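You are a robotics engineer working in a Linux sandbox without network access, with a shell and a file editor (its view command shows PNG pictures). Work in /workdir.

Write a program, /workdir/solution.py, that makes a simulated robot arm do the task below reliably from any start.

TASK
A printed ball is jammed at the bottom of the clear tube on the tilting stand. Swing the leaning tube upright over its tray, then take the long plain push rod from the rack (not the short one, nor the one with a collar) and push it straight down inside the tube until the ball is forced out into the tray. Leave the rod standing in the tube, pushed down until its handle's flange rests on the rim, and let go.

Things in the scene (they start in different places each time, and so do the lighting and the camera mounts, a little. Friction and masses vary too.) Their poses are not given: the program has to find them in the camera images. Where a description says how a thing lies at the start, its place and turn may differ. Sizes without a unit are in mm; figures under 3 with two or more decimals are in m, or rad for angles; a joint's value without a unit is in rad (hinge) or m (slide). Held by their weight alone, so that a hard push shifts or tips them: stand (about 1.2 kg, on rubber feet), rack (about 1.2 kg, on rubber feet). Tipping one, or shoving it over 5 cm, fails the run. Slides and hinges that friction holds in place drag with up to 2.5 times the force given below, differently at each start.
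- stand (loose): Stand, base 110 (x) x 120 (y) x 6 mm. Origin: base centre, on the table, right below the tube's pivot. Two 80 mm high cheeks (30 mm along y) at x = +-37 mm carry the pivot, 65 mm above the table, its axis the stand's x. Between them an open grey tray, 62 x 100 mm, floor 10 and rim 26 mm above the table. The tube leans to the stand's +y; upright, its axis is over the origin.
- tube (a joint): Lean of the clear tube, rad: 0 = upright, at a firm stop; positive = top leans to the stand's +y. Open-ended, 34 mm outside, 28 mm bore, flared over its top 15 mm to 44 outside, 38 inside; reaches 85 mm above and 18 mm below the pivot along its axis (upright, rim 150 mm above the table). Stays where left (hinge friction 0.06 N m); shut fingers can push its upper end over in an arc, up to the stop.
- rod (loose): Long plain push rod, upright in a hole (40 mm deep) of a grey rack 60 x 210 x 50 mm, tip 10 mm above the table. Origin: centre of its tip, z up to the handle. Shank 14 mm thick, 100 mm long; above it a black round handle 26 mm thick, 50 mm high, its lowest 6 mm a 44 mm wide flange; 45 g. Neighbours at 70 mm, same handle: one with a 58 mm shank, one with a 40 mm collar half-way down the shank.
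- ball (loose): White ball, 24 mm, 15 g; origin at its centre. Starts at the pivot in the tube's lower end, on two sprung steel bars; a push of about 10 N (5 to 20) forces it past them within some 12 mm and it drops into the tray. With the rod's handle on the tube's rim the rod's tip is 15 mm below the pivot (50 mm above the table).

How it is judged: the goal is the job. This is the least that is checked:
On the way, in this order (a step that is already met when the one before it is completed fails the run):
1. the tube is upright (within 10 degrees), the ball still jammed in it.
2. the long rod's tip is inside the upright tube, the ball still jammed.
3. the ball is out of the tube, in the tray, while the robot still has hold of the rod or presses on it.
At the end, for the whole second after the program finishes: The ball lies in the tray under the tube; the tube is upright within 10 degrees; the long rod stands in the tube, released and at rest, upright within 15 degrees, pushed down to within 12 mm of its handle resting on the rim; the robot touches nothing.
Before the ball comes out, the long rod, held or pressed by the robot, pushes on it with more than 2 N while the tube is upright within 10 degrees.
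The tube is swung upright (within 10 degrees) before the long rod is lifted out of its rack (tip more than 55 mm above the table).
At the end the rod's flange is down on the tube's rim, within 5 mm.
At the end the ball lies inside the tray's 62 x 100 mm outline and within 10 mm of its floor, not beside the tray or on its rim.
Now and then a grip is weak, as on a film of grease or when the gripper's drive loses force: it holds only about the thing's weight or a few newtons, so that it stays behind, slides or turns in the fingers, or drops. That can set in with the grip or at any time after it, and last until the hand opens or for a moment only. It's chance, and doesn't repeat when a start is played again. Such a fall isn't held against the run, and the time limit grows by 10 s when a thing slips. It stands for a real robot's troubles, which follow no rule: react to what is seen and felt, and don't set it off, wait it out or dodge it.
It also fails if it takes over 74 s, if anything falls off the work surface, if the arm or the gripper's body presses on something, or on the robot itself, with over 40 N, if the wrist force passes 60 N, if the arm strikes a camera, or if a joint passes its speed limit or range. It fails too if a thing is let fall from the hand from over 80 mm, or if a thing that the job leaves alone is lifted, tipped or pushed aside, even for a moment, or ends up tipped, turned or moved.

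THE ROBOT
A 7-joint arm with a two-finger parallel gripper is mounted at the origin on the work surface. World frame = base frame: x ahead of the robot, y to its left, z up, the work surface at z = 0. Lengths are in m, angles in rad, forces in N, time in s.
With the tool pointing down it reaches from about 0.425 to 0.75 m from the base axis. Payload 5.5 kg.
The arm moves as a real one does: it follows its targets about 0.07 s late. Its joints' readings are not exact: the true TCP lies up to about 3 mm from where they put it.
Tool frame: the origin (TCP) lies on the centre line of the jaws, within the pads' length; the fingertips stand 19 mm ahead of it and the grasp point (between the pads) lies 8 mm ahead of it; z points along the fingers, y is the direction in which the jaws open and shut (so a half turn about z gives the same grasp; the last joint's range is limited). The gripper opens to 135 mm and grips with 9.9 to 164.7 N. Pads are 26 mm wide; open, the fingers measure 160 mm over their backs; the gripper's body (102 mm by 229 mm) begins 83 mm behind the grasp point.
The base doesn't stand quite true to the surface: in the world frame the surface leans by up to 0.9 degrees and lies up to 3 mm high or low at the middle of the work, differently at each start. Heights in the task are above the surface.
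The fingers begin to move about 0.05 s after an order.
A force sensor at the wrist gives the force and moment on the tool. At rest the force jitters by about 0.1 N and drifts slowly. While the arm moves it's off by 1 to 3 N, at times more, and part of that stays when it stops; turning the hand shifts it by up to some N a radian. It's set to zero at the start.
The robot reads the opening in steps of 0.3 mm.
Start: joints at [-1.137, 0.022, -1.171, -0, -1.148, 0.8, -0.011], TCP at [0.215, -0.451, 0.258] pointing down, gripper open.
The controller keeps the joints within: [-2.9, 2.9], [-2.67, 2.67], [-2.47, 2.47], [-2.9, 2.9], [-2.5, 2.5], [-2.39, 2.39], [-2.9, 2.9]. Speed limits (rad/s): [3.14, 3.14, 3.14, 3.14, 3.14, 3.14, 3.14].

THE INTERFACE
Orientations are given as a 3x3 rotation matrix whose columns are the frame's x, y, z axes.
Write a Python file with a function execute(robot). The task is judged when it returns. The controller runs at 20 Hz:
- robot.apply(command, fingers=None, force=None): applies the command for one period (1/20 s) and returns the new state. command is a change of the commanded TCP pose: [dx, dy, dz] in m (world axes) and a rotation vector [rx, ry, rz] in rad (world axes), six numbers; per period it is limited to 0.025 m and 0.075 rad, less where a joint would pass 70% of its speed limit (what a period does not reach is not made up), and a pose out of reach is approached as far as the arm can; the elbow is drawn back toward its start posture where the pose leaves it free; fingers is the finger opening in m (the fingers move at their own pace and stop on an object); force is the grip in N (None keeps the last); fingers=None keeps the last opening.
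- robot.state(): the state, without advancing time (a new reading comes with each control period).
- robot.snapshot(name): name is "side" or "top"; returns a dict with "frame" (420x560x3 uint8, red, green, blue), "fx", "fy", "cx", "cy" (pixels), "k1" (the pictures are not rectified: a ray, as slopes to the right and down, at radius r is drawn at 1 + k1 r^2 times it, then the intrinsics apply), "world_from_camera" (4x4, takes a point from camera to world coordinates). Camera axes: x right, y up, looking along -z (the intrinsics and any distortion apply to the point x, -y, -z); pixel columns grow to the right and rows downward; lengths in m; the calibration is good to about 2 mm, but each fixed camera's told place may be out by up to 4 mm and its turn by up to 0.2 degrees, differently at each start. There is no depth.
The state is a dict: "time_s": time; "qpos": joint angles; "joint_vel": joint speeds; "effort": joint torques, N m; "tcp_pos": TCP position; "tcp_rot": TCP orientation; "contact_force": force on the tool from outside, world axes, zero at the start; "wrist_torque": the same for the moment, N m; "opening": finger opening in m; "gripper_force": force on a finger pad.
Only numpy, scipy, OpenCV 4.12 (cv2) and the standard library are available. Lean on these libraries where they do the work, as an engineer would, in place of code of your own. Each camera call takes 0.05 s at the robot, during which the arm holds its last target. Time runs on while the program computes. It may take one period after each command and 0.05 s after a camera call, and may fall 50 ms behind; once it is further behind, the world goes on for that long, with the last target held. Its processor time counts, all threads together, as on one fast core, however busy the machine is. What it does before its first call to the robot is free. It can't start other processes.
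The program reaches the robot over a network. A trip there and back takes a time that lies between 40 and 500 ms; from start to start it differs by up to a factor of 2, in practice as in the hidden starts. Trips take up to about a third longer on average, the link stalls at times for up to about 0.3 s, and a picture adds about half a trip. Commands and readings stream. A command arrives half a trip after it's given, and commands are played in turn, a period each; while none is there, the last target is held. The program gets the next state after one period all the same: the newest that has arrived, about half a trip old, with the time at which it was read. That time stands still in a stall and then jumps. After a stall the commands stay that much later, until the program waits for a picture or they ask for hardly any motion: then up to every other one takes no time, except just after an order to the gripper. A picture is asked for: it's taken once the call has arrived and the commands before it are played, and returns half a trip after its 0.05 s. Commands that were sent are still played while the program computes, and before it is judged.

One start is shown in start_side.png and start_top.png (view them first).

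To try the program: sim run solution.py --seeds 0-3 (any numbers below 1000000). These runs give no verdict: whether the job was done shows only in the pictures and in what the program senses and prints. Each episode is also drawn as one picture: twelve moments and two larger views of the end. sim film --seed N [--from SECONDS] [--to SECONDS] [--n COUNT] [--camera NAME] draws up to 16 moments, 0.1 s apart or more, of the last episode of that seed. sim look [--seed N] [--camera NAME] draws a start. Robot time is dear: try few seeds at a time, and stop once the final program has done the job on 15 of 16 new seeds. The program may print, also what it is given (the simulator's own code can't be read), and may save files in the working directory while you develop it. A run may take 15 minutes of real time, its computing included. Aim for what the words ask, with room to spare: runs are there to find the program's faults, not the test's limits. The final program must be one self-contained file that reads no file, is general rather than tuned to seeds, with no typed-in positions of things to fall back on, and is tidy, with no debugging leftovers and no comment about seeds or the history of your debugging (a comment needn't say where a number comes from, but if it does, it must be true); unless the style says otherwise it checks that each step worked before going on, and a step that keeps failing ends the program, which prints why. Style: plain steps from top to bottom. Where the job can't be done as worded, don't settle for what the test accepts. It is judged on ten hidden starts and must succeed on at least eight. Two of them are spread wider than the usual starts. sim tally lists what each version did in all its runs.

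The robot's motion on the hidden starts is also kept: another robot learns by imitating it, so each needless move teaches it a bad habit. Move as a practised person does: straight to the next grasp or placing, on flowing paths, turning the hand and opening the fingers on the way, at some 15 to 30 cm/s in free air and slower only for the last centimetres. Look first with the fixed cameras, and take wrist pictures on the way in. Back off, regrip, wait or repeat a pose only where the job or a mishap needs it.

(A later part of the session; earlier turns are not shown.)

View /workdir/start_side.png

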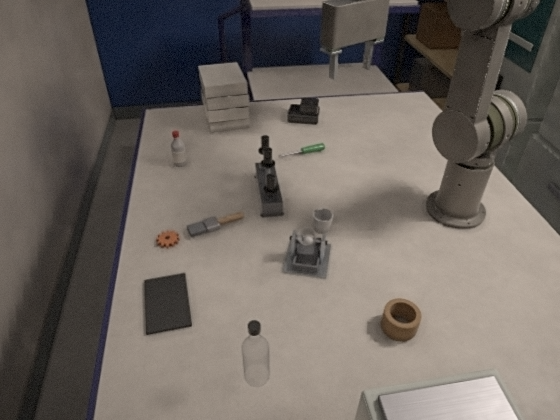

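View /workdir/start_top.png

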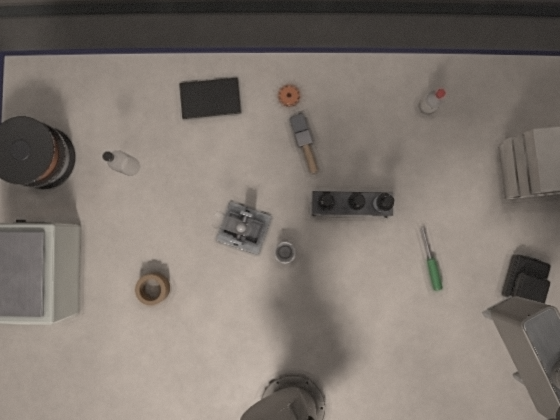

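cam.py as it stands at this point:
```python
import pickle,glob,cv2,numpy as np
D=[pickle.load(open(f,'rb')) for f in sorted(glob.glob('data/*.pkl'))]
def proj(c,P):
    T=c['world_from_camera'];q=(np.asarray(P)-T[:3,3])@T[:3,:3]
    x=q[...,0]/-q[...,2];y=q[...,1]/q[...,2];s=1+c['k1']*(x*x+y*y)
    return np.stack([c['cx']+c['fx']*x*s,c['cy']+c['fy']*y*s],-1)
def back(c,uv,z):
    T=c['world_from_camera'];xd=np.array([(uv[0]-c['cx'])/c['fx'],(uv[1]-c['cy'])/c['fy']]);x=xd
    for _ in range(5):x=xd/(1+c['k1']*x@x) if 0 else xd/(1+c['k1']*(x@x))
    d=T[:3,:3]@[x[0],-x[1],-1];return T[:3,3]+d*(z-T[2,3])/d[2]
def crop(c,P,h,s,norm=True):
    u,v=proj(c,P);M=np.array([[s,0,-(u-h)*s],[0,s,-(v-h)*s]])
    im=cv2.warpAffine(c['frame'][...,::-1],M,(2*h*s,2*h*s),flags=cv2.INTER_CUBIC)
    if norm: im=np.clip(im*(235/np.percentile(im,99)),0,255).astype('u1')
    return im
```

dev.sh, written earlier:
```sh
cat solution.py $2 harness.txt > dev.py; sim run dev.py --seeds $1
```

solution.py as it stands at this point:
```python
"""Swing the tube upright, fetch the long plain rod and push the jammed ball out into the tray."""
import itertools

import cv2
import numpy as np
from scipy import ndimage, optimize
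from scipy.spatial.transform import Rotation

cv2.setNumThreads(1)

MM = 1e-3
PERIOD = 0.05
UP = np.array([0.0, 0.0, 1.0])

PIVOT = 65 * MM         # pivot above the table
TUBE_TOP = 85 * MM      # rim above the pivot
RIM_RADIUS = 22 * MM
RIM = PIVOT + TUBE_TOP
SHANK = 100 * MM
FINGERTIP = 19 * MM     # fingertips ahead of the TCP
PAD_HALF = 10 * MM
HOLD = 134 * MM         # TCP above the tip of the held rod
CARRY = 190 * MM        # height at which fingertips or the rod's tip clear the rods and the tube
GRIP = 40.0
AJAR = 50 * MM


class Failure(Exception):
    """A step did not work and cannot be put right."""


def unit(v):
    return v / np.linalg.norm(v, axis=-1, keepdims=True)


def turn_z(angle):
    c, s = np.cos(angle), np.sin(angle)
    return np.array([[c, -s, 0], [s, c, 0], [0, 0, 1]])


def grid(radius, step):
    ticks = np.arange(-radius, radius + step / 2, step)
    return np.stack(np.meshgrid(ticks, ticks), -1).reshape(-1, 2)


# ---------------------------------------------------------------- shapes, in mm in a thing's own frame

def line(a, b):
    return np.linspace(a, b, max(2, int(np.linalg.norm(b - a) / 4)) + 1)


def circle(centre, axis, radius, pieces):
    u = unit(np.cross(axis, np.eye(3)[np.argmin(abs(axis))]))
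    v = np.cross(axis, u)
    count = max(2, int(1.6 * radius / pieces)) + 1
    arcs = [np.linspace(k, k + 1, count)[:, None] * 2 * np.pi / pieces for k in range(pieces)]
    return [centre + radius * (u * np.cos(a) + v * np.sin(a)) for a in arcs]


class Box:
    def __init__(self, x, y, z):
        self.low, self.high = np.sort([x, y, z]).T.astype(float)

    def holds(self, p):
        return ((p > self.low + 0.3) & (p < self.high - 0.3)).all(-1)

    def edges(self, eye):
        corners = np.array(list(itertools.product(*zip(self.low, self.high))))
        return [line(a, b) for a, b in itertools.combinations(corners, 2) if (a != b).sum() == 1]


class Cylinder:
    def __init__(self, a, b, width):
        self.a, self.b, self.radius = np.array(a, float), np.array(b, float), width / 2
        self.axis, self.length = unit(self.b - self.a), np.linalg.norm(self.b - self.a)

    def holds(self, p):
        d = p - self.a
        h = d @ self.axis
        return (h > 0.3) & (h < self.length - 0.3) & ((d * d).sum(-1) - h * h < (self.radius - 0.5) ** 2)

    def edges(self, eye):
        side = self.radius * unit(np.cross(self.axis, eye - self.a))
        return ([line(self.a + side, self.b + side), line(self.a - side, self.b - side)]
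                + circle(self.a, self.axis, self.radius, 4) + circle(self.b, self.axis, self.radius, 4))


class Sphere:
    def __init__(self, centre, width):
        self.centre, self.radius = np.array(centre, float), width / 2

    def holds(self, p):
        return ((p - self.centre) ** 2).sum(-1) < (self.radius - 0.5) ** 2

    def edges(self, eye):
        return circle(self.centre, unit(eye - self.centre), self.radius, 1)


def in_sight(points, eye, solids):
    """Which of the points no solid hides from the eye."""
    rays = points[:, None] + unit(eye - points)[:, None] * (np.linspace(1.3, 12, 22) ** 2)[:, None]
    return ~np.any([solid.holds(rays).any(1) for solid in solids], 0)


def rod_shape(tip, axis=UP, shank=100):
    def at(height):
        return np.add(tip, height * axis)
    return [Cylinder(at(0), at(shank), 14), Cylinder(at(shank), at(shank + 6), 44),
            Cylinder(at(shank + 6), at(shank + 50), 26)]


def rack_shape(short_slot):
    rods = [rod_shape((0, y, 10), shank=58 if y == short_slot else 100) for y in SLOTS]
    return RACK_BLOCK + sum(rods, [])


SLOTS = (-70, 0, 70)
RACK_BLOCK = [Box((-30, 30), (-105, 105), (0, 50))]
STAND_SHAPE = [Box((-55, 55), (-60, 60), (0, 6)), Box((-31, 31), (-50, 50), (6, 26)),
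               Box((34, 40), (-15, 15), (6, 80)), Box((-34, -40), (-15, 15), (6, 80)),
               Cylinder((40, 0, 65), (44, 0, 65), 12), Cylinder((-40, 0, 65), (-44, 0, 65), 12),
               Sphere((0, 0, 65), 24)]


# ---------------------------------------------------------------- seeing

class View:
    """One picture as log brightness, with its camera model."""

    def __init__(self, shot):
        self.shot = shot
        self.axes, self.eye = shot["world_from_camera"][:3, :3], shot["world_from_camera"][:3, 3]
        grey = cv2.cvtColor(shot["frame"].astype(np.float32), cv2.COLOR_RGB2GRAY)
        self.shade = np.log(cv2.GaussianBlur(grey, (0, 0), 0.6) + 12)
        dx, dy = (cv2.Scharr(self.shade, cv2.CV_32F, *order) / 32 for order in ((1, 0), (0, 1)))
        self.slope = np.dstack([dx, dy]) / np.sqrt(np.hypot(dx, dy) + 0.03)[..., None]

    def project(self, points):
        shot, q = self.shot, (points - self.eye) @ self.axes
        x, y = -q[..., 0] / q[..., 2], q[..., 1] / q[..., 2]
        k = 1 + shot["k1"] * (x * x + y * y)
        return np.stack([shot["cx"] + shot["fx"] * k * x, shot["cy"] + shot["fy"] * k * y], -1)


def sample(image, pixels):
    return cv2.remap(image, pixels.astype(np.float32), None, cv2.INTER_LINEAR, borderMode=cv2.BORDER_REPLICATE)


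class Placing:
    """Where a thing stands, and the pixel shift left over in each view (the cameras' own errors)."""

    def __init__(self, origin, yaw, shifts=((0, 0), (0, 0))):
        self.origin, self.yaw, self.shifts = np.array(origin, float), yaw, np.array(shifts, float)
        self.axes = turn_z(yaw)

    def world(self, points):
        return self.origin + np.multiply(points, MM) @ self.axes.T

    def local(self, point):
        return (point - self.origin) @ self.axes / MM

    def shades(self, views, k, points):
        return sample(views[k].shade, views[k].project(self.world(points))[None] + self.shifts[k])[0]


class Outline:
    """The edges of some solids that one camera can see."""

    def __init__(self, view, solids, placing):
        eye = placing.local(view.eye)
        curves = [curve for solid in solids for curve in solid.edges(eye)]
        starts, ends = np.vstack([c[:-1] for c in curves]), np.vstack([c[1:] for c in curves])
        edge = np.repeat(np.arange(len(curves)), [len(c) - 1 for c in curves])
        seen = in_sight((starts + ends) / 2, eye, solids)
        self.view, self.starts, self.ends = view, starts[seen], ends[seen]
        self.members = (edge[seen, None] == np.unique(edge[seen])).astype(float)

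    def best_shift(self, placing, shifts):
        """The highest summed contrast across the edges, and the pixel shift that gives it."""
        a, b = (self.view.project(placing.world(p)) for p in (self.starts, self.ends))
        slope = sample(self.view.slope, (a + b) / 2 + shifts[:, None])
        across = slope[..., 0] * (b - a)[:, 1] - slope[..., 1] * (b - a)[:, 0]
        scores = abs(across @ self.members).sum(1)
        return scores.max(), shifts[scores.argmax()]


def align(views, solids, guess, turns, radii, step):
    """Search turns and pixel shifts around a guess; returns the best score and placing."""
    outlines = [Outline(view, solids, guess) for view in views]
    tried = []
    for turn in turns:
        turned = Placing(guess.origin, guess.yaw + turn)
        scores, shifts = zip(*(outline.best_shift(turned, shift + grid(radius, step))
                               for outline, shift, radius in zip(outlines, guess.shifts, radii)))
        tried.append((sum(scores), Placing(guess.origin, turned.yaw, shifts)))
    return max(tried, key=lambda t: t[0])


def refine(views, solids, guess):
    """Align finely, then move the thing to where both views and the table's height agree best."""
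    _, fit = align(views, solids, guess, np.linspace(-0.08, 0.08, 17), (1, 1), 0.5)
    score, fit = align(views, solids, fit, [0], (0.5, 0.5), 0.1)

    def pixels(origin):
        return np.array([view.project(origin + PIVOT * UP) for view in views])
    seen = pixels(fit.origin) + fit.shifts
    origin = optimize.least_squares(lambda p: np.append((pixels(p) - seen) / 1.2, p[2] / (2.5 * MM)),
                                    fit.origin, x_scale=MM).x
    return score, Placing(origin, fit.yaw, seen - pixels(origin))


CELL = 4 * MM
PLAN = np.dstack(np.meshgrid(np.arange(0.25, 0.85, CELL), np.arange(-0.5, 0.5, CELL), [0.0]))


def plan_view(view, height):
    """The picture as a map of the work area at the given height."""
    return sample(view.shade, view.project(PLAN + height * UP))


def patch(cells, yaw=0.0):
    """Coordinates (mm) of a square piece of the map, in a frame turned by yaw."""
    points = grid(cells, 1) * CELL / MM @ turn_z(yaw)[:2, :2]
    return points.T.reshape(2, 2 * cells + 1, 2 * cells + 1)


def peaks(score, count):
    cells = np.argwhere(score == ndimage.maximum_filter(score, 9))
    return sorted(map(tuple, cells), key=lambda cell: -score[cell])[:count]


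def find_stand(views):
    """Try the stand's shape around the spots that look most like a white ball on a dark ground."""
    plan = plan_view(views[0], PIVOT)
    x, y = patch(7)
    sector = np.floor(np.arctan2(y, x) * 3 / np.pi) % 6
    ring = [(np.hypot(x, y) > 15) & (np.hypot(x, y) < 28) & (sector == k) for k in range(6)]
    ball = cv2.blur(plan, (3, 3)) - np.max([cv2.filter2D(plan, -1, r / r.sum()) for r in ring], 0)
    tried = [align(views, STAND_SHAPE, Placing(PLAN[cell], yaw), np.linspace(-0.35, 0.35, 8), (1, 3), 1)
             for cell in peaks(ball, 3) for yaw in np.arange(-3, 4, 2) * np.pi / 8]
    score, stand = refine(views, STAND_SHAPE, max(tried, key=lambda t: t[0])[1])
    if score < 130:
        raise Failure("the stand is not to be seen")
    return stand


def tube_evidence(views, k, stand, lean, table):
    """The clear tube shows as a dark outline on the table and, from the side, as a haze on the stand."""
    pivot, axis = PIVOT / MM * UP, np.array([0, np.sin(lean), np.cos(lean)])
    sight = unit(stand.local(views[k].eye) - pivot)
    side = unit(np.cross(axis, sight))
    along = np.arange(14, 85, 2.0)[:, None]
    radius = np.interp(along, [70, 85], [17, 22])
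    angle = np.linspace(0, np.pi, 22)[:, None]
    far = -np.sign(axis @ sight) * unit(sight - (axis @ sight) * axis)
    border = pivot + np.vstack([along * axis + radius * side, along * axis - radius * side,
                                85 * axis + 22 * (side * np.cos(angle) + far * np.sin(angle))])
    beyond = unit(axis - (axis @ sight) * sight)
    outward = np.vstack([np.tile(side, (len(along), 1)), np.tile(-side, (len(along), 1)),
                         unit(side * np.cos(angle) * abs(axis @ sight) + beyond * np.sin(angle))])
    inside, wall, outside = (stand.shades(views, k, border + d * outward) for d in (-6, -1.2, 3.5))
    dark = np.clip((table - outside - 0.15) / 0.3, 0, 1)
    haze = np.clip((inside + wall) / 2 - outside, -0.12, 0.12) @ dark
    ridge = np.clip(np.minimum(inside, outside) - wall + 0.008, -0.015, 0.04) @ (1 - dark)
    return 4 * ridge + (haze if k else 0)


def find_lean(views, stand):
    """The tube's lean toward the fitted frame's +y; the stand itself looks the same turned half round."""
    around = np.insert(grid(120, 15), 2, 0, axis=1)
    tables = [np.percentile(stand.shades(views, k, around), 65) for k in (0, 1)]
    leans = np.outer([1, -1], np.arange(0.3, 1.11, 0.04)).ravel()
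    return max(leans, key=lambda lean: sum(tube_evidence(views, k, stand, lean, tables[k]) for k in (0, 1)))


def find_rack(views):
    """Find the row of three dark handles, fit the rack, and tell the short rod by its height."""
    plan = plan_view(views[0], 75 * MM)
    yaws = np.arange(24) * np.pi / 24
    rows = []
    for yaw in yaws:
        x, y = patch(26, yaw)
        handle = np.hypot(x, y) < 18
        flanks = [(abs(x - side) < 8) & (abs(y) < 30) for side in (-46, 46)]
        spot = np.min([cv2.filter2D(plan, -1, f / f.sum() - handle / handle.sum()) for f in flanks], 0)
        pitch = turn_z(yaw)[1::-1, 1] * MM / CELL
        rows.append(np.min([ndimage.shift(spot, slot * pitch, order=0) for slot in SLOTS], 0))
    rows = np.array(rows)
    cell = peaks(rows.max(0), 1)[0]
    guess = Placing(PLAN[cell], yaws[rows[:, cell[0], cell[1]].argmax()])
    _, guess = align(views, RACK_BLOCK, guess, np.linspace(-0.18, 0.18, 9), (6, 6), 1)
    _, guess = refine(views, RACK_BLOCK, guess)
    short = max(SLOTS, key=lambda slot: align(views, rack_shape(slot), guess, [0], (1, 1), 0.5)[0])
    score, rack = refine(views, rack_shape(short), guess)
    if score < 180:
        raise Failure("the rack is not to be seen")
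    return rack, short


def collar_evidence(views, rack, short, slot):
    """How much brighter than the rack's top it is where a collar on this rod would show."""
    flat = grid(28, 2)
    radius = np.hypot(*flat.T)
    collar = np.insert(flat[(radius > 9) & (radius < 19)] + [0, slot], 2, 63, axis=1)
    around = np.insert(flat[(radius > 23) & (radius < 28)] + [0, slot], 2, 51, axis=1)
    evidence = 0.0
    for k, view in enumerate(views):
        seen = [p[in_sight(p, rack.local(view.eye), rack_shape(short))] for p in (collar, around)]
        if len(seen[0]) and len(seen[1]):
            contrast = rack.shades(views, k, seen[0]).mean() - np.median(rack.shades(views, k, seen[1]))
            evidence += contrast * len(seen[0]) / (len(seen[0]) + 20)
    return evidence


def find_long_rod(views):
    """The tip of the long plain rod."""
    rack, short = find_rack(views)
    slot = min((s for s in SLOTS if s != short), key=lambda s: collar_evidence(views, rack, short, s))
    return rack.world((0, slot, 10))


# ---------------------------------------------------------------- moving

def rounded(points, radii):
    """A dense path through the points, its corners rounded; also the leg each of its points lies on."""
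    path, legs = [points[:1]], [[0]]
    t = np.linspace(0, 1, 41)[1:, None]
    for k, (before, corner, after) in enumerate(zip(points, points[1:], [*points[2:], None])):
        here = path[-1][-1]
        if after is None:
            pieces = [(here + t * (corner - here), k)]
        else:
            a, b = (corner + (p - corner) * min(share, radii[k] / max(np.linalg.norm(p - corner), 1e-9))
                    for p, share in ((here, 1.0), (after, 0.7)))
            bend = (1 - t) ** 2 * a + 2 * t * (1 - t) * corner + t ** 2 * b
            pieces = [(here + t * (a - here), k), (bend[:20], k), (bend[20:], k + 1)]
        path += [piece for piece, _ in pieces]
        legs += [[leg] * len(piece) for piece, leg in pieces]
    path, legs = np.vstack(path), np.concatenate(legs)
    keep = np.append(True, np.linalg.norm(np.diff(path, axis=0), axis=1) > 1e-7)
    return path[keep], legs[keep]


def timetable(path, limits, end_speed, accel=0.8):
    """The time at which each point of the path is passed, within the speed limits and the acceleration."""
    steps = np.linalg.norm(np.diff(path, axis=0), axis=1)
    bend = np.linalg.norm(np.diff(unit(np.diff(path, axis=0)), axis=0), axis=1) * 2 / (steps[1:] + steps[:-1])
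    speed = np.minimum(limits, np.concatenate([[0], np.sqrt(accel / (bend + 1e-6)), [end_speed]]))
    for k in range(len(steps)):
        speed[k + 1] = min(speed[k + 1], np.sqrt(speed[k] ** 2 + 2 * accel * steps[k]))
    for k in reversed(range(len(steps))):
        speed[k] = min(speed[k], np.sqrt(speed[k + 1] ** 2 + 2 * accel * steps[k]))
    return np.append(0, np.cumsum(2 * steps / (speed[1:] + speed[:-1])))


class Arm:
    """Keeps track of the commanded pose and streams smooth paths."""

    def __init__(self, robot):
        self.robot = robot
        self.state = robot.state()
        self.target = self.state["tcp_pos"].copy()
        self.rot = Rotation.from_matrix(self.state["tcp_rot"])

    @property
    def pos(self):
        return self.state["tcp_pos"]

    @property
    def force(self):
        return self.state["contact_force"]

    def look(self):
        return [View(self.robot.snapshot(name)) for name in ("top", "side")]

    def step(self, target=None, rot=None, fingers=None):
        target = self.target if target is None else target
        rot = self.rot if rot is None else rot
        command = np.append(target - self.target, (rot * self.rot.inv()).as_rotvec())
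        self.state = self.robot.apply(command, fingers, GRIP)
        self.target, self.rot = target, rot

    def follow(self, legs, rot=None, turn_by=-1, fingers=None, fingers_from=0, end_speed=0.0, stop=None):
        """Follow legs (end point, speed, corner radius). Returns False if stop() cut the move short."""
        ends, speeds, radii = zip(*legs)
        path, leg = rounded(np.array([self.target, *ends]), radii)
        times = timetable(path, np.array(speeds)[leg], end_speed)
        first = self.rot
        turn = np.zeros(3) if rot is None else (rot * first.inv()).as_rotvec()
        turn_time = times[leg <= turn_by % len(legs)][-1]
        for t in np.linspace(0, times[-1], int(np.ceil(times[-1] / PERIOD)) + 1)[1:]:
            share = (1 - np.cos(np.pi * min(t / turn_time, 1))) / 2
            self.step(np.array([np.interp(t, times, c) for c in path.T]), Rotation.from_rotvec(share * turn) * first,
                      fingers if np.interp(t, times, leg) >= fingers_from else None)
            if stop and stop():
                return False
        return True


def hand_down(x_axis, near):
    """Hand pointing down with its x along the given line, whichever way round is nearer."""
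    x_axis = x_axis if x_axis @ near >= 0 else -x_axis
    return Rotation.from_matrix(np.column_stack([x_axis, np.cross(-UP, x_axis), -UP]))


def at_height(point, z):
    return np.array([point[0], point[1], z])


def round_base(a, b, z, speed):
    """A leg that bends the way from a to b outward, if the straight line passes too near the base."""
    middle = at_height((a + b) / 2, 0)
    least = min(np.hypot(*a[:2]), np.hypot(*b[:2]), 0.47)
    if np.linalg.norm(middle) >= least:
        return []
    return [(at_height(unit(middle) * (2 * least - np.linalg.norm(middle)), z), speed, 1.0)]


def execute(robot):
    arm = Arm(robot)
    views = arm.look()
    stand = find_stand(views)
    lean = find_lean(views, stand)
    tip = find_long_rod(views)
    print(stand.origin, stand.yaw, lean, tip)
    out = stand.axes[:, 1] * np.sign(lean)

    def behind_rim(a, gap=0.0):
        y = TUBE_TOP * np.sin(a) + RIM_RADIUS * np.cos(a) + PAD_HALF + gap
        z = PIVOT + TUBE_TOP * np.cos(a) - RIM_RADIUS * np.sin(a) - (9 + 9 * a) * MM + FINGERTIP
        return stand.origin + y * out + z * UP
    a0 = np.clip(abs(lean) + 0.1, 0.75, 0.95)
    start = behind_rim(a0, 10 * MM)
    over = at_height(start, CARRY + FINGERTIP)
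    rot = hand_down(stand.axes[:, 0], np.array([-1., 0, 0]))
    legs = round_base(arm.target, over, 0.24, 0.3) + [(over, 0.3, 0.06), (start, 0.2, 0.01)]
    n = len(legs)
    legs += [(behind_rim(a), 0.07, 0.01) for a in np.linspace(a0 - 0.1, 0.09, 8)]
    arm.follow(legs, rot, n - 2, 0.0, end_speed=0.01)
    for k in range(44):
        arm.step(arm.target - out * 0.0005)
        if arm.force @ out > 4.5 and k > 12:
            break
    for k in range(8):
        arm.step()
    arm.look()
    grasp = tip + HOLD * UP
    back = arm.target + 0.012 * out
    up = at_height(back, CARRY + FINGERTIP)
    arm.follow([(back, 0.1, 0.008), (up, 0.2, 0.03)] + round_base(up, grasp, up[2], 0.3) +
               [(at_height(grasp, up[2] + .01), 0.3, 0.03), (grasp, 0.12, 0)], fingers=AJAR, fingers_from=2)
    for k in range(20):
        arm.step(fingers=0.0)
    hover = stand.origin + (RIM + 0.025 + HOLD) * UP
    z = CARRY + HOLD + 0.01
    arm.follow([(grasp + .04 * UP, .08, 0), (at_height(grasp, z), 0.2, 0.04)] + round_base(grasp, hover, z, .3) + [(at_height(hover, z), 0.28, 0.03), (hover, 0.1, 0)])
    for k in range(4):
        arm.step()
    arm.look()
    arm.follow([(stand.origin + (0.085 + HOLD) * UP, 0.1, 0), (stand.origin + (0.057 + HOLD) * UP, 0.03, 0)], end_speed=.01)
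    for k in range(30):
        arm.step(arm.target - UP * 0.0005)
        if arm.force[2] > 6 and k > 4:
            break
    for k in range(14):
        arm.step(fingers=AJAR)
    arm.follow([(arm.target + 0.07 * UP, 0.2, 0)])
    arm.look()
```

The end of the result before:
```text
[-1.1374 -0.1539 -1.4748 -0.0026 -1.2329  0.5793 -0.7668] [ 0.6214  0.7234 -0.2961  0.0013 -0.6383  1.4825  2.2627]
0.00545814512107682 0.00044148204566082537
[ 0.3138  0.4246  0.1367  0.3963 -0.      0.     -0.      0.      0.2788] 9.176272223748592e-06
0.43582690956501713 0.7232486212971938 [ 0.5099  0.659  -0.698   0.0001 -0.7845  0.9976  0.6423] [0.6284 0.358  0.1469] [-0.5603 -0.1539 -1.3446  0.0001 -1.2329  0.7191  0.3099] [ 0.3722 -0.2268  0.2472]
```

```bash
cd /workdir; cat > t8.py <<'E'
import pickle,glob,sys,time
from solution import *
np.set_printoptions(precision=1,suppress=True,linewidth=200,floatmode='fixed',sign=' ')
def news(view,old):
    import copy
    v=copy.copy(view)
    v.slope=view.slope*np.minimum(1,np.linalg.norm(view.slope-old.slope,axis=2)/(np.linalg.norm(view.slope,axis=2)+1e-3))[...,None]
    return v
def see(view,stand,tip,parts,rise,width,tilt):
    sight=unit(at_height(tip-view.eye,0));right=np.cross(sight,UP);pl=Placing(tip,0)
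    g=np.stack(np.meshgrid(np.arange(-width,width+1),np.arange(*rise)),-1).reshape(-1,2)*MM@[right,UP]
    c=tip+.1*UP
    sh=view.project(c+g)-view.project(c)+stand.shifts[1];res=[]
    for t in np.arange(-tilt,tilt+.001,.0125):
        ax=UP*np.cos(t)+right*np.sin(t)
        sc,s=Outline(view,rod_shape(100*(UP-ax),ax)[:parts],pl).best_shift(pl,sh)
        res.append((sc,t,g[np.abs(sh-s).sum(1).argmin()]@np.c_[right,UP]/MM))
    return max(res,key=lambda r:r[0])
from cam import crop
o=[]
for f in sorted(glob.glob('logs/*')):
    L=pickle.load(open(f,'rb'));V=[View(s[2]) for s in L['shots'][:2]];st=find_stand(V)
    S=[(k,View(s)) for n,k,s in L['shots'] if n=='side']
    k,v=S[2];t=time.time();r=see(news(v,V[1]),st,L['steps'][k][2]['tcp_pos']-HOLD*UP,2,(-38,14),14,.15)
    k,v=S[3];r2=see(news(v,V[1]),st,st.origin+.05*UP,3,(-10,38),18,.25)
    print(f,'%.0f %.3f'%r[:2],r[2],'| %.0f %.3f'%r2[:2],r2[2],'%.2f'%(time.time()-t),end=' ')
    d=v.shade-V[1].shade;b=cv2.GaussianBlur(d,(0,0),2)-cv2.GaussianBlur(d,(0,0),7)
    g=np.stack(np.meshgrid(np.arange(-18,19,2),np.arange(-38,39,2),[22]),-1).reshape(-1,3)
    s=sample(b,v.project(st.world(g))[None]+st.shifts[1])[0];print(s.max().round(2),g[s.argmax()])
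    o.append(crop(v.shot,st.origin+.08*UP,55,4))
cv2.imwrite('/tmp/a.png',np.vstack([np.hstack(o[i:i+3]) for i in(0,3,6)]))
E
python3 t8.py
```

View /tmp/a.png

```text
logs/215162442.pkl 34 -0.012 [-1.0 -1.0] | 20 0.250 [ -8.0 -10.0] 0.75 0.31 [ 18 -20  22]
logs/215163126.pkl 30 -0.025 [-1.0  3.0] | 56 0.063 [ 4.0 -8.0] 0.71 0.11 [ -4 -30  22]
logs/215356128.pkl 38 0.038 [ 4.0 -3.0] | 59 0.063 [ 2.0 -3.0] 0.75 0.48 [-10  -8  22]
logs/215357883.pkl 34 -0.012 [-1.0 -3.0] | 48 -0.075 [ 1.0 -4.0] 0.74 0.52 [ 2 -8 22]
logs/215358037.pkl 39 -0.037 [ 5.0 -8.0] | 58 0.025 [ 3.0 -6.0] 0.70 0.44 [ 0 -6 22]
logs/215417672.pkl 44 0.025 [ 3.0  0.0] | 73 0.025 [ 2.0 -1.0] 0.70 0.36 [ 0 -6 22]
logs/215417836.pkl 55 -0.025 [-2.0 -6.0] | 69 0.025 [-3.0 -2.0] 0.68 0.25 [14 -2 22]
logs/215417860.pkl 38 -0.012 [ 0.0 -3.0] | 62 0.050 [-1.0 -6.0] 0.71 0.23 [ 6 -6 22]
logs/215418809.pkl 48 -0.012 [ 2.0 -1.0] | 68 -0.037 [ 2.0  2.0] 0.70 0.44 [ 2 -4 22]
```

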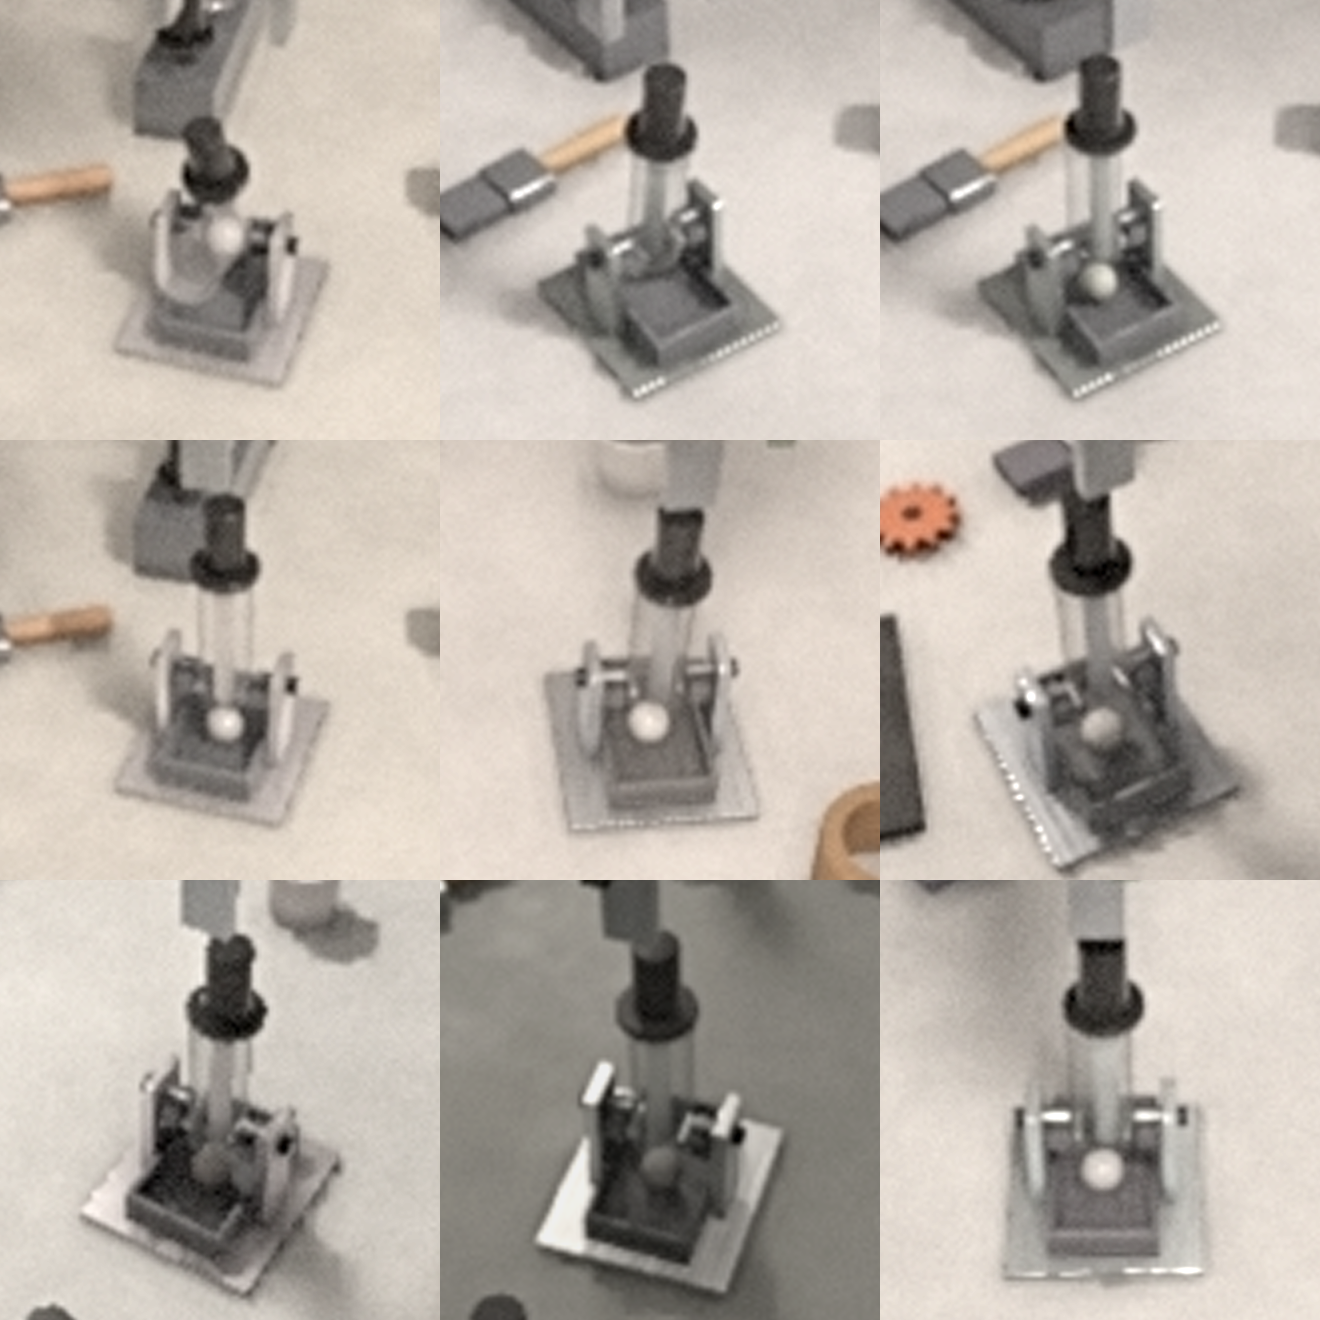

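```bash
cd /workdir; python3 - <<'E'
s=open('solution.py').read()
head=s[:s.index('def find_long_rod')]
head=head.replace("import itertools\n","import itertools\nfrom collections import namedtuple\n").replace("from scipy import ndimage, optimize","from scipy import interpolate, ndimage, optimize")
a=head.index('PIVOT = 65');b=head.index('def unit')
head=head[:a]+'''PIVOT = 65 * MM         # pivot above the table
TUBE_TOP = 85 * MM      # rim above the pivot
RIM_RADIUS = 22 * MM
RIM = PIVOT + TUBE_TOP
ON_BALL = 77 * MM       # height of the rod's tip on the jammed ball
SEATED = 50 * MM        # ... and with the flange on the rim
GRASP = 127 * MM        # grasp point above the rod's tip
CARRY = 190 * MM        # height at which fingertips or the rod's tip clear the rods and the tube

FINGERTIP = 19 * MM     # fingertips ahead of the TCP
PADS = 8 * MM           # grasp point ahead of the TCP
FINGER_BACK = 8 * MM    # from the TCP to the back of a shut finger, near its tip
SENSOR = 0.24           # wrist sensor above the fingertips
AJAR = 52 * MM
GRIP = 40.0
FAST = 0.28
TRIES = 4

Rod = namedtuple("Rod", "tip axis")


class Failure(Exception):
    """A step did not work and cannot be put right."""


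class Slip(Exception):
    """The rod is not in the hand as it should be."""


'''+head[b:]
head=head.replace('''def grid(radius''','''def at_height(point, z):
    return np.array([point[0], point[1], z])


def grid(radius''')
head=head.replace('''    def __init__(self, shot):
        self.shot = shot''','''    def __init__(self, shot, before=None):
        self.shot = shot''').replace('''    """One picture as log brightness, with its camera model."""''','''    """One picture as log brightness, with its camera model. Given an earlier view, it keeps only new edges."""''')
head=head.replace('''+ 0.03)[..., None]
''','''+ 0.03)[..., None]
        if before:
            change, size = (np.hypot(*s.T).T for s in (self.slope - before.slope, self.slope))
            self.slope *= np.minimum(1, change / (size + 1e-3))[..., None]
''')
tail='''def find_long_slot(views, rack, short):
    return min((s for s in SLOTS if s != short), key=lambda s: collar_evidence(views, rack, short, s))


def fit_standing_rod(side, stand, tip, rises, handle_hidden=False):
    """Fit a roughly upright rod near the given tip in the side view; returns the score and the rod."""
    right = unit(np.cross(tip - side.eye, UP))
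    flange = Placing(tip + 100 * MM * UP, 0.0)
    moves = np.array(list(itertools.product(np.arange(-18, 19, 1.5), np.arange(*rises, 2)))) * MM @ [right, UP]
    shifts = side.project(flange.origin + moves) - side.project(flange.origin) + stand.shifts[1]
    tried = []
    for tilt in (0, *np.outer([0.025, 0.05, 0.08, 0.12, 0.16, 0.2, 0.25], [1, -1]).ravel()):
        axis = UP * np.cos(tilt) + right * np.sin(tilt)
        shape = rod_shape(-100 * axis, axis)[:2 if handle_hidden else 3]
        score, shift = Outline(side, shape, flange).best_shift(flange, shifts)
        move = moves[abs(shifts - shift).sum(1).argmin()]
        tried.append((score * (1 - 0.4 * abs(tilt)), Rod(flange.origin + move - 100 * MM * axis, axis)))
    return max(tried, key=lambda t: t[0])


def still_in_rack(scene, side):
    """Whether the long rod's edges look as they did at the start."""
    shape = rod_shape((0, scene.slot, 10))[1:]
    outline = Outline(side, shape, scene.rack)
    pixels = side.project(scene.rack.world(outline.starts))[None] + scene.rack.shifts[1]
    then, now = (sample(view.slope, pixels).ravel() for view in (scene.views[1], side))
    print("DBG rack", unit(then) @ unit(now))
    return unit(then) @ unit(now) > 0.75


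def ball_in_tray(scene, side):
    """Whether a bright spot of the ball's size has appeared on the tray's floor."""
    change = side.shade - scene.views[1].shade
    spot = cv2.GaussianBlur(change, (0, 0), 2) - cv2.GaussianBlur(change, (0, 0), 7)
    floor = np.array(list(itertools.product(range(-18, 19, 2), range(-38, 39, 2), [22])))
    return sample(spot, side.project(scene.stand.world(floor))[None] + scene.stand.shifts[1]).max() > 0.17


class Scene:
    """What the first two pictures show."""

    def __init__(self, views):
        self.views = views
        self.stand = find_stand(views)
        self.lean = find_lean(views, self.stand)
        self.rack, self.short = find_rack(views)
        self.slot = find_long_slot(views, self.rack, self.short)
        self.offset = np.zeros(3)   # a place as the arm feels it, less the same place as the cameras see it

    def racked_rod(self):
        return Rod(self.rack.world((0, self.slot, 10)) + self.offset, UP)

    def on_tube_axis(self, height):
        return self.stand.origin + self.offset + height * UP


# ---------------------------------------------------------------- moving

'''+s[s.index('def rounded'):s.index('def timetable')]+'''def timetable(path, limits, end_speed, accel=0.7):
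    """Distance, speed and time at each point of the path, within the speed limits and the acceleration."""
    steps = np.linalg.norm(np.diff(path, axis=0), axis=1)
    bend = np.linalg.norm(np.diff(unit(np.diff(path, axis=0)), axis=0), axis=1) * 2 / (steps[1:] + steps[:-1])
    speed = np.minimum(limits, np.concatenate([[0], np.sqrt(accel / (bend + 1e-6)), [end_speed]]))
    for k in range(len(steps)):
        speed[k + 1] = min(speed[k + 1], np.sqrt(speed[k] ** 2 + 2 * accel * steps[k]))
    for k in reversed(range(len(steps))):
        speed[k] = min(speed[k], np.sqrt(speed[k + 1] ** 2 + 2 * accel * steps[k]))
    return np.append(0, np.cumsum(steps)), speed, np.append(0, np.cumsum(2 * steps / (speed[1:] + speed[:-1])))


def across(a, b, radius=0.05):
    """Legs of a free move from a to b, bent outward where the straight line passes too near the base."""
    middle = (a + b) / 2
    near, least = np.hypot(*middle[:2]), min(np.hypot(*a[:2]), np.hypot(*b[:2]), 0.47)
    bend = [(at_height(middle * (2 * least / near - 1), middle[2]), FAST, 1.0)] if near < least - 0.01 else []
    return bend + [(b, FAST, radius)]


class Arm:
    """Keeps track of the commanded pose and streams smooth paths."""

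    def __init__(self, robot):
        self.robot = robot
        self.history = [robot.state()]
        self.target = self.pos.copy()
        self.rot = Rotation.from_matrix(self.state["tcp_rot"])
        self.home = self.target, self.rot

    @property
    def state(self):
        return self.history[-1]

    @property
    def pos(self):
        return self.state["tcp_pos"]

    def usual(self, key, when=lambda state: True):
        """The median of a reading over the last second or so."""
        return np.median([state[key] for state in self.history if when(state)][-24:], axis=0)

    def look(self, name, before=None):
        return View(self.robot.snapshot(name), before)

    def step(self, target=None, rot=None, fingers=None):
        target = self.target if target is None else target
        rot = self.rot if rot is None else rot
        command = np.append(target - self.target, (rot * self.rot.inv()).as_rotvec())
        self.history.append(self.robot.apply(command, fingers, GRIP))
        self.target, self.rot = target, rot

    def follow(self, legs, rot=None, turn_by=-1, fingers=None, fingers_from=0, turn_from=0, end_speed=0.0, check=None):
        """Follow legs (end point, speed, corner radius), turning the hand and setting the fingers on the way."""
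        ends, speeds, radii = zip(*legs)
        path, leg = rounded(np.array([self.target, *ends]), radii)
        distance, speed, times = timetable(path, np.array(speeds)[leg], end_speed)
        first = self.rot
        turn = np.zeros(3) if rot is None else (rot * first.inv()).as_rotvec()
        turning = times[(leg >= turn_from) & (leg <= turn_by % len(legs))][[0, -1]]
        stretch = max(1, 1.3 * np.linalg.norm(turn) / (turning[1] - turning[0]))
        progress = interpolate.CubicHermiteSpline(times, distance, speed)
        for t in np.linspace(0, times[-1], int(np.ceil(stretch * times[-1] / PERIOD)) + 1)[1:]:
            share = (1 - np.cos(np.interp(t, turning, [0, np.pi]))) / 2
            self.step(np.array([np.interp(progress(t), distance, c) for c in path.T]),
                      Rotation.from_rotvec(share * turn) * first,
                      fingers if np.interp(t, times, leg) >= fingers_from else None)
            if check:
                check()

    def advance(self, direction, speed):
        """One period of a guarded move; waits while the readings have stalled."""
        stalled = self.state["time_s"] == self.history[-3]["time_s"]
        self.step(self.target + direction * (0 if stalled else speed * PERIOD))

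    def wait_for(self, done, fingers=None, seconds=1.5):
        for _ in range(int(seconds / PERIOD)):
            self.step(fingers=fingers)
            if done(self.state):
                return True
        return False

    def check_free(self):
        if min(np.linalg.norm(state["contact_force"]) for state in self.history[-2:]) > 18:
            raise Failure("the hand ran into something")

    def check_held(self):
        if not 20 * MM < self.state["opening"] < 32 * MM:
            raise Slip("the rod is not between the fingers")


# ---------------------------------------------------------------- the steps

def hand_down(jaws):
    """Hand pointing down, its jaws opening along the given line, with the last joint near mid-range."""
    y = jaws if jaws[1] >= 0 else -jaws
    return Rotation.from_matrix(np.column_stack([np.cross(y, -UP), y, -UP]))


def swing(arm, scene, outward):
    """Push the rim over with the back of a shut finger. Returns whether the stop was felt."""
    def behind_rim(lean, gap=0.0):
        # The finger rises a little faster than the rim, so that friction helps instead of jamming.
        y = TUBE_TOP * np.sin(lean) + RIM_RADIUS * np.cos(lean) + FINGER_BACK + gap
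        z = PIVOT + TUBE_TOP * np.cos(lean) - RIM_RADIUS * np.sin(lean) - (11 + 7 * lean) * MM + FINGERTIP
        return scene.stand.origin + y * outward + z * UP

    first = np.clip(abs(scene.lean) + 0.1, 0.78, 0.92)
    start = behind_rim(first, 13 * MM)
    over = at_height(start, CARRY + FINGERTIP)
    approach = back_off(arm, -outward) if arm.target[2] < over[2] else []
    approach += across(approach[-1][0] if approach else arm.target, over, 0.06)
    arc = [(behind_rim(lean), 0.07, 0.01) for lean in np.linspace(first - 0.1, 0.1, 8)]
    arm.follow(approach + [(start, 0.18, 0.01)] + arc, hand_down(outward), len(approach) - 1, fingers=0.0,
               end_speed=0.012, check=arm.check_free)

    idle = arm.usual("wrist_torque", lambda state: state["tcp_pos"][2] > RIM + 0.03)
    while (arm.target - scene.stand.origin) @ outward > RIM_RADIUS + FINGER_BACK - 14 * MM:
        arm.advance(0.3 * UP - outward, 0.012)
        if (arm.state["wrist_torque"] - idle) @ np.cross(outward, UP) / SENSOR > 3.4:
            scene.offset = ((arm.pos - scene.stand.origin) @ outward - RIM_RADIUS - FINGER_BACK) * outward
            return True
    return False


def back_off(arm, outward):
    """Legs that take the fingers off the rim and up over the tube."""
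    free = arm.target + 12 * MM * outward + 3 * MM * UP
    return [(free, 0.1, 0.008), (at_height(free, CARRY + FINGERTIP), 0.2, 0.03)]


def swing_upright(arm, scene):
    """Returns the direction in which the tube leaned."""
    seen = scene.stand.axes[:, 1] * np.sign(scene.lean)
    for outward in (seen, -seen):
        if swing(arm, scene, outward):
            if np.linalg.norm(scene.offset) > 14 * MM:
                raise Failure("the tube stopped short of upright")
            return outward
    raise Failure("the tube's upright stop was not felt")


def take_rod(arm, rod, rot, way_out):
    """Go to the rod and grip its handle. Returns the rod in the hand's frame."""
    ahead = rot.apply(UP)
    grasp = rod.tip + GRASP * rod.axis - PADS * ahead
    over = at_height(grasp, max(CARRY + FINGERTIP + 10 * MM, grasp[2] + 55 * MM))
    legs = way_out + across(way_out[-1][0] if way_out else arm.target, over, 0.03)
    arm.follow(legs + [(grasp + 0.02 * UP, 0.15, 0), (grasp, 0.08, 0)], rot, len(legs) - 1, AJAR, len(way_out),
               check=arm.check_free)
    arm.wait_for(lambda state: state["gripper_force"] > GRIP / 2, fingers=0.0)
    arm.check_held()
    if np.linalg.norm(arm.pos - grasp) > 6 * MM:
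        raise Failure("the rod is out of reach")
    return Rod(rot.inv().apply(rod.tip - grasp), rot.inv().apply(rod.axis))


def upright(rot, held):
    """The hand's orientation nearest to rot in which the held rod is upright."""
    return Rotation.align_vectors([UP], [rot.apply(held.axis)])[0] * rot


def carry_to_tube(arm, scene, held):
    """Draw the rod up and bring its tip over the tube's mouth."""
    rot = upright(arm.rot, held)
    hover = scene.on_tube_axis(CARRY) - rot.apply(held.tip)
    top = at_height(arm.target, hover[2] + 5 * MM)
    legs = [(arm.target + 0.04 * UP, 0.09, 0), (top, 0.22, 0.035)]
    arm.follow(legs + across(top, hover), rot, turn_from=1, check=arm.check_held)


def sight_rod(arm, scene, held):
    """See how the rod hangs in the hand now; it may have slid or turned."""
    arm.step()
    side = arm.look("side", scene.views[1])
    expected = arm.target + arm.rot.apply(held.tip) - scene.offset
    score, rod = fit_standing_rod(side, scene.stand, expected, (-38, 14), handle_hidden=True)
    print("DBG sight", score, (rod.tip - expected) / MM, rod.axis)
    if score < 18:
        return held
    axis = rod.axis if rod.axis[2] < np.cos(0.06) else UP
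    tip = rod.tip + scene.offset + SEATED * (rod.axis - axis)
    return Rod(arm.rot.inv().apply(tip - arm.target), arm.rot.inv().apply(axis))


def push_ball_out(arm, scene, held):
    """Lower the rod into the tube, force the ball out and go on until the flange meets the rim."""
    rot = upright(arm.rot, held)
    foot = scene.on_tube_axis(0) - rot.apply(held.tip)    # the TCP with the tip at the table's height

    def check():
        arm.check_held()
        arm.check_free()
    mouth = min(arm.target[2] - foot[2] - 2 * MM, RIM + 12 * MM)
    idle = arm.usual("contact_force")
    arm.follow([(foot + max(mouth, RIM + 4 * MM) * UP, 0.1, 0.008), (foot + (ON_BALL + 10 * MM) * UP, 0.11, 0)],
               rot, 0, end_speed=0.03, check=check)

    peak, gave_way = 0.0, False
    while arm.target[2] - foot[2] > SEATED - 25 * MM:
        height = arm.target[2] - foot[2]
        arm.advance(-UP, 0.012 if height < SEATED + 5 * MM or peak > 15 and not gave_way else 0.028)
        arm.check_held()
        push = (arm.state["contact_force"] - idle)[2]
        peak = max(peak, push)
        gave_way |= peak > 4 and push < 0.35 * peak
        deep = arm.pos[2] - foot[2] < SEATED + 10 * MM
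        if push > (5 if gave_way and deep else 28):
            print("DBG push", peak, gave_way, (arm.pos[2] - foot[2]) / MM)
            return
    raise Slip("the flange did not meet the rim")


def let_go(arm):
    """Open the fingers and lift the hand clear."""
    arm.wait_for(lambda state: state["opening"] > 34 * MM, fingers=AJAR)
    arm.follow([(at_height(arm.target, max(arm.target[2] + 0.02, CARRY + 0.08)), 0.2, 0)], check=arm.check_free)


def rod_in_tube(scene, side):
    """The rod standing in the tube, or None."""
    score, rod = fit_standing_rod(side, scene.stand, scene.stand.origin + SEATED * UP, (-10, 40))
    print("DBG tube", score, scene.stand.local(rod.tip), rod.axis)
    return Rod(rod.tip + scene.offset, rod.axis) if score > 35 else None


def find_rod_again(arm, scene):
    """Where the rod is after a slip."""
    shot = arm.robot.snapshot("side")
    if still_in_rack(scene, View(shot)):
        return scene.racked_rod()
    rod = rod_in_tube(scene, View(shot, scene.views[1]))
    if rod:
        return rod
    arm.follow(across(arm.target, arm.home[0]), arm.home[1])
    arm.look("top"), arm.look("side")
    raise Failure("the rod has fallen")


def check_done(arm, scene):
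    side = arm.look("side", scene.views[1])
    rod = rod_in_tube(scene, side)
    if rod is None or rod.tip[2] - scene.stand.origin[2] > SEATED + 12 * MM:
        raise Slip("the rod is not seen down on the rim")
    print("done: the rod is down on the rim and the ball is",
          "seen in the tray" if ball_in_tray(scene, side) else "out of the tube, but not in the camera's sight")


def do_job(arm):
    scene = Scene([arm.look("top"), arm.look("side")])
    outward = swing_upright(arm, scene)
    print("DBG", scene.stand.origin, scene.stand.yaw, scene.lean, "offset", scene.offset @ outward / MM)
    rod, way_out = scene.racked_rod(), back_off(arm, outward)
    for _ in range(TRIES):
        try:
            rot = Rotation.align_vectors([rod.axis], [UP])[0] * hand_down(outward)
            held = take_rod(arm, rod, rot, way_out)
            carry_to_tube(arm, scene, held)
            held = sight_rod(arm, scene, held)
            push_ball_out(arm, scene, held)
            let_go(arm)
            check_done(arm, scene)
            return
        except Slip as slip:
            print("trying again:", slip)
            let_go(arm)
            rod, way_out = find_rod_again(arm, scene), []
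    raise Failure(f"the rod was not seated in {TRIES} tries")


def execute(robot):
    try:
        do_job(Arm(robot))
    except Failure as failure:
        print("stopped:", failure)
'''
open('solution.py','w').write(head+tail)
E
mkdir -p old; mv logs/* old/; bash dev.sh 3-8
```

```text
seed 3: ran (17.24 s, 0.5 s of it while the program computed)
  peaks (forces smoothed over 0.04 s; joint_speed as a share of its limit): {'wrist_N': 13.19, 'joint_speed': 0.2}
  printed:
    DBG [ 0.41214768  0.18555969 -0.00057434] 0.5726990816987241 0.4999999999999999 offset -0.12208349979737562
    DBG sight 47.103479345069935 [-4.27613445  1.40166835  2.        ] [0. 0. 1.]
    DBG push 15.219494851074494 True 53.13387327554225
    DBG tube 56.1482972958689 [ 0.94475764 -1.16508927 52.        ] [0. 0. 1.]
    done: the rod is down on the rim and the ball is seen in the tray
    logs/215706051.pkl
seed 4: ran (18.48 s, 0.46 s of it while the program computed)
  peaks (forces smoothed over 0.04 s; joint_speed as a share of its limit): {'wrist_N': 18.94, 'joint_speed': 0.22}
  printed:
    DBG [ 0.54843534  0.17832224 -0.0009889 ] -0.27269908169872414 0.6999999999999997 offset 1.0138490409416814
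    DBG sight 54.54436263060112 [0. 0. 4.] [0. 0. 1.]
    DBG push 8.156617625213691 True 53.55478876194555
    DBG tube 64.0199620465358 [ 1.49768221  0.08335457 50.        ] [0. 0. 1.]
    done: the rod is down on the rim and the ball is seen in the tray
    logs/215705127.pkl
seed 5: ran (16.86 s, 0.47 s of it while the program computed)
  peaks (forces smoothed over 0.04 s; joint_speed as a share of its limit): {'wrist_N': 11.32, 'joint_speed': 0.22}
  printed:
    DBG [ 6.45779030e-01  8.21139149e-02 -4.55258600e-04] -0.40269908169872415 0.4999999999999999 offset 0.4075907863747008
    DBG sight 48.700072865465266 [-1.4995997   0.03465149  0.        ] [0. 0. 1.]
    DBG push 8.846068140643533 True 54.093496196407074
    DBG tube 54.289984415000475 [ 1.3932216   0.55581793 50.        ] [0. 0. 1.]
    done: the rod is down on the rim and the ball is seen in the tray
    logs/215704504.pkl
seed 6: ran (17.62 s, 0.51 s of it while the program computed)
  peaks (forces smoothed over 0.04 s; joint_speed as a share of its limit): {'wrist_N': 10.39, 'joint_speed': 0.19}
  printed:
    DBG [5.24011187e-01 1.38334381e-01 6.42749113e-06] 0.16269908169872416 0.6999999999999997 offset -2.6170709568579804
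    DBG sight 38.61242962917035 [-2.92853073  0.6509284   4.        ] [0. 0. 1.]
    DBG push 8.141268534467873 True 54.8774163757976
    DBG tube 62.935371503363605 [ 2.78441676 -1.11670197 54.        ] [0. 0. 1.]
    done: the rod is down on the rim and the ball is seen in the tray
    logs/215706074.pkl
seed 7: ran (17.52 s, 0.39 s of it while the program computed)
  peaks (forces smoothed over 0.04 s; joint_speed as a share of its limit): {'wrist_N': 14.04, 'joint_speed': 0.2}
  printed:
    DBG [0.57626198 0.15157703 0.00083279] -0.7726990816987241 0.5399999999999998 offset -2.086958238899154
    DBG sight 46.97097143402618 [ 0.  0. -2.] [0. 0. 1.]
    DBG push 13.062649199447106 True 52.47990239145434
    DBG tube 53.79844190685711 [-1.97281074 -1.53515986 48.03124837] [ 0.0248424  -0.00277942  0.99968752]
    done: the rod is down on the rim and the ball is seen in the tray
    logs/215738571.pkl
seed 8: ran (23.34 s, 0.52 s of it while the program computed)
  peaks (forces smoothed over 0.04 s; joint_speed as a share of its limit): {'wrist_N': 11.17, 'joint_speed': 0.19}
  printed:
    DBG [0.45089033 0.1780738  0.00238505] -0.05269908169872416 0.7399999999999998 offset 0.581881899795099
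    DBG sight 38.358812588291926 [-1.4163122   0.49402405 -2.        ] [0. 0. 1.]
    DBG push 8.80541942939866 True 46.023714061309114
    DBG tube 30.91054070003202 [ 3.84073269 -1.11655236 44.03124837] [-0.02360274  0.00823288  0.99968752]
    trying again: the rod is not seen down on the rim
    DBG rack 0.059675753
    DBG tube 30.255624034476362 [ 3.84073269 -1.11655236 44.03124837] [-0.02360274  0.00823288  0.99968752]
    stopped: the rod has fallen
    logs/215749946.pkl
seed 3 drawn, picture: /workdir/pics/film_41_3.png
seed 4 drawn, picture: /workdir/pics/film_41_4.png
seed 5 drawn, picture: /workdir/pics/film_41_5.png
seed 6 drawn, picture: /workdir/pics/film_41_6.png
seed 7 drawn, picture: /workdir/pics/film_41_7.png
seed 8 drawn, picture: /workdir/pics/film_41_8.png
6 run
```

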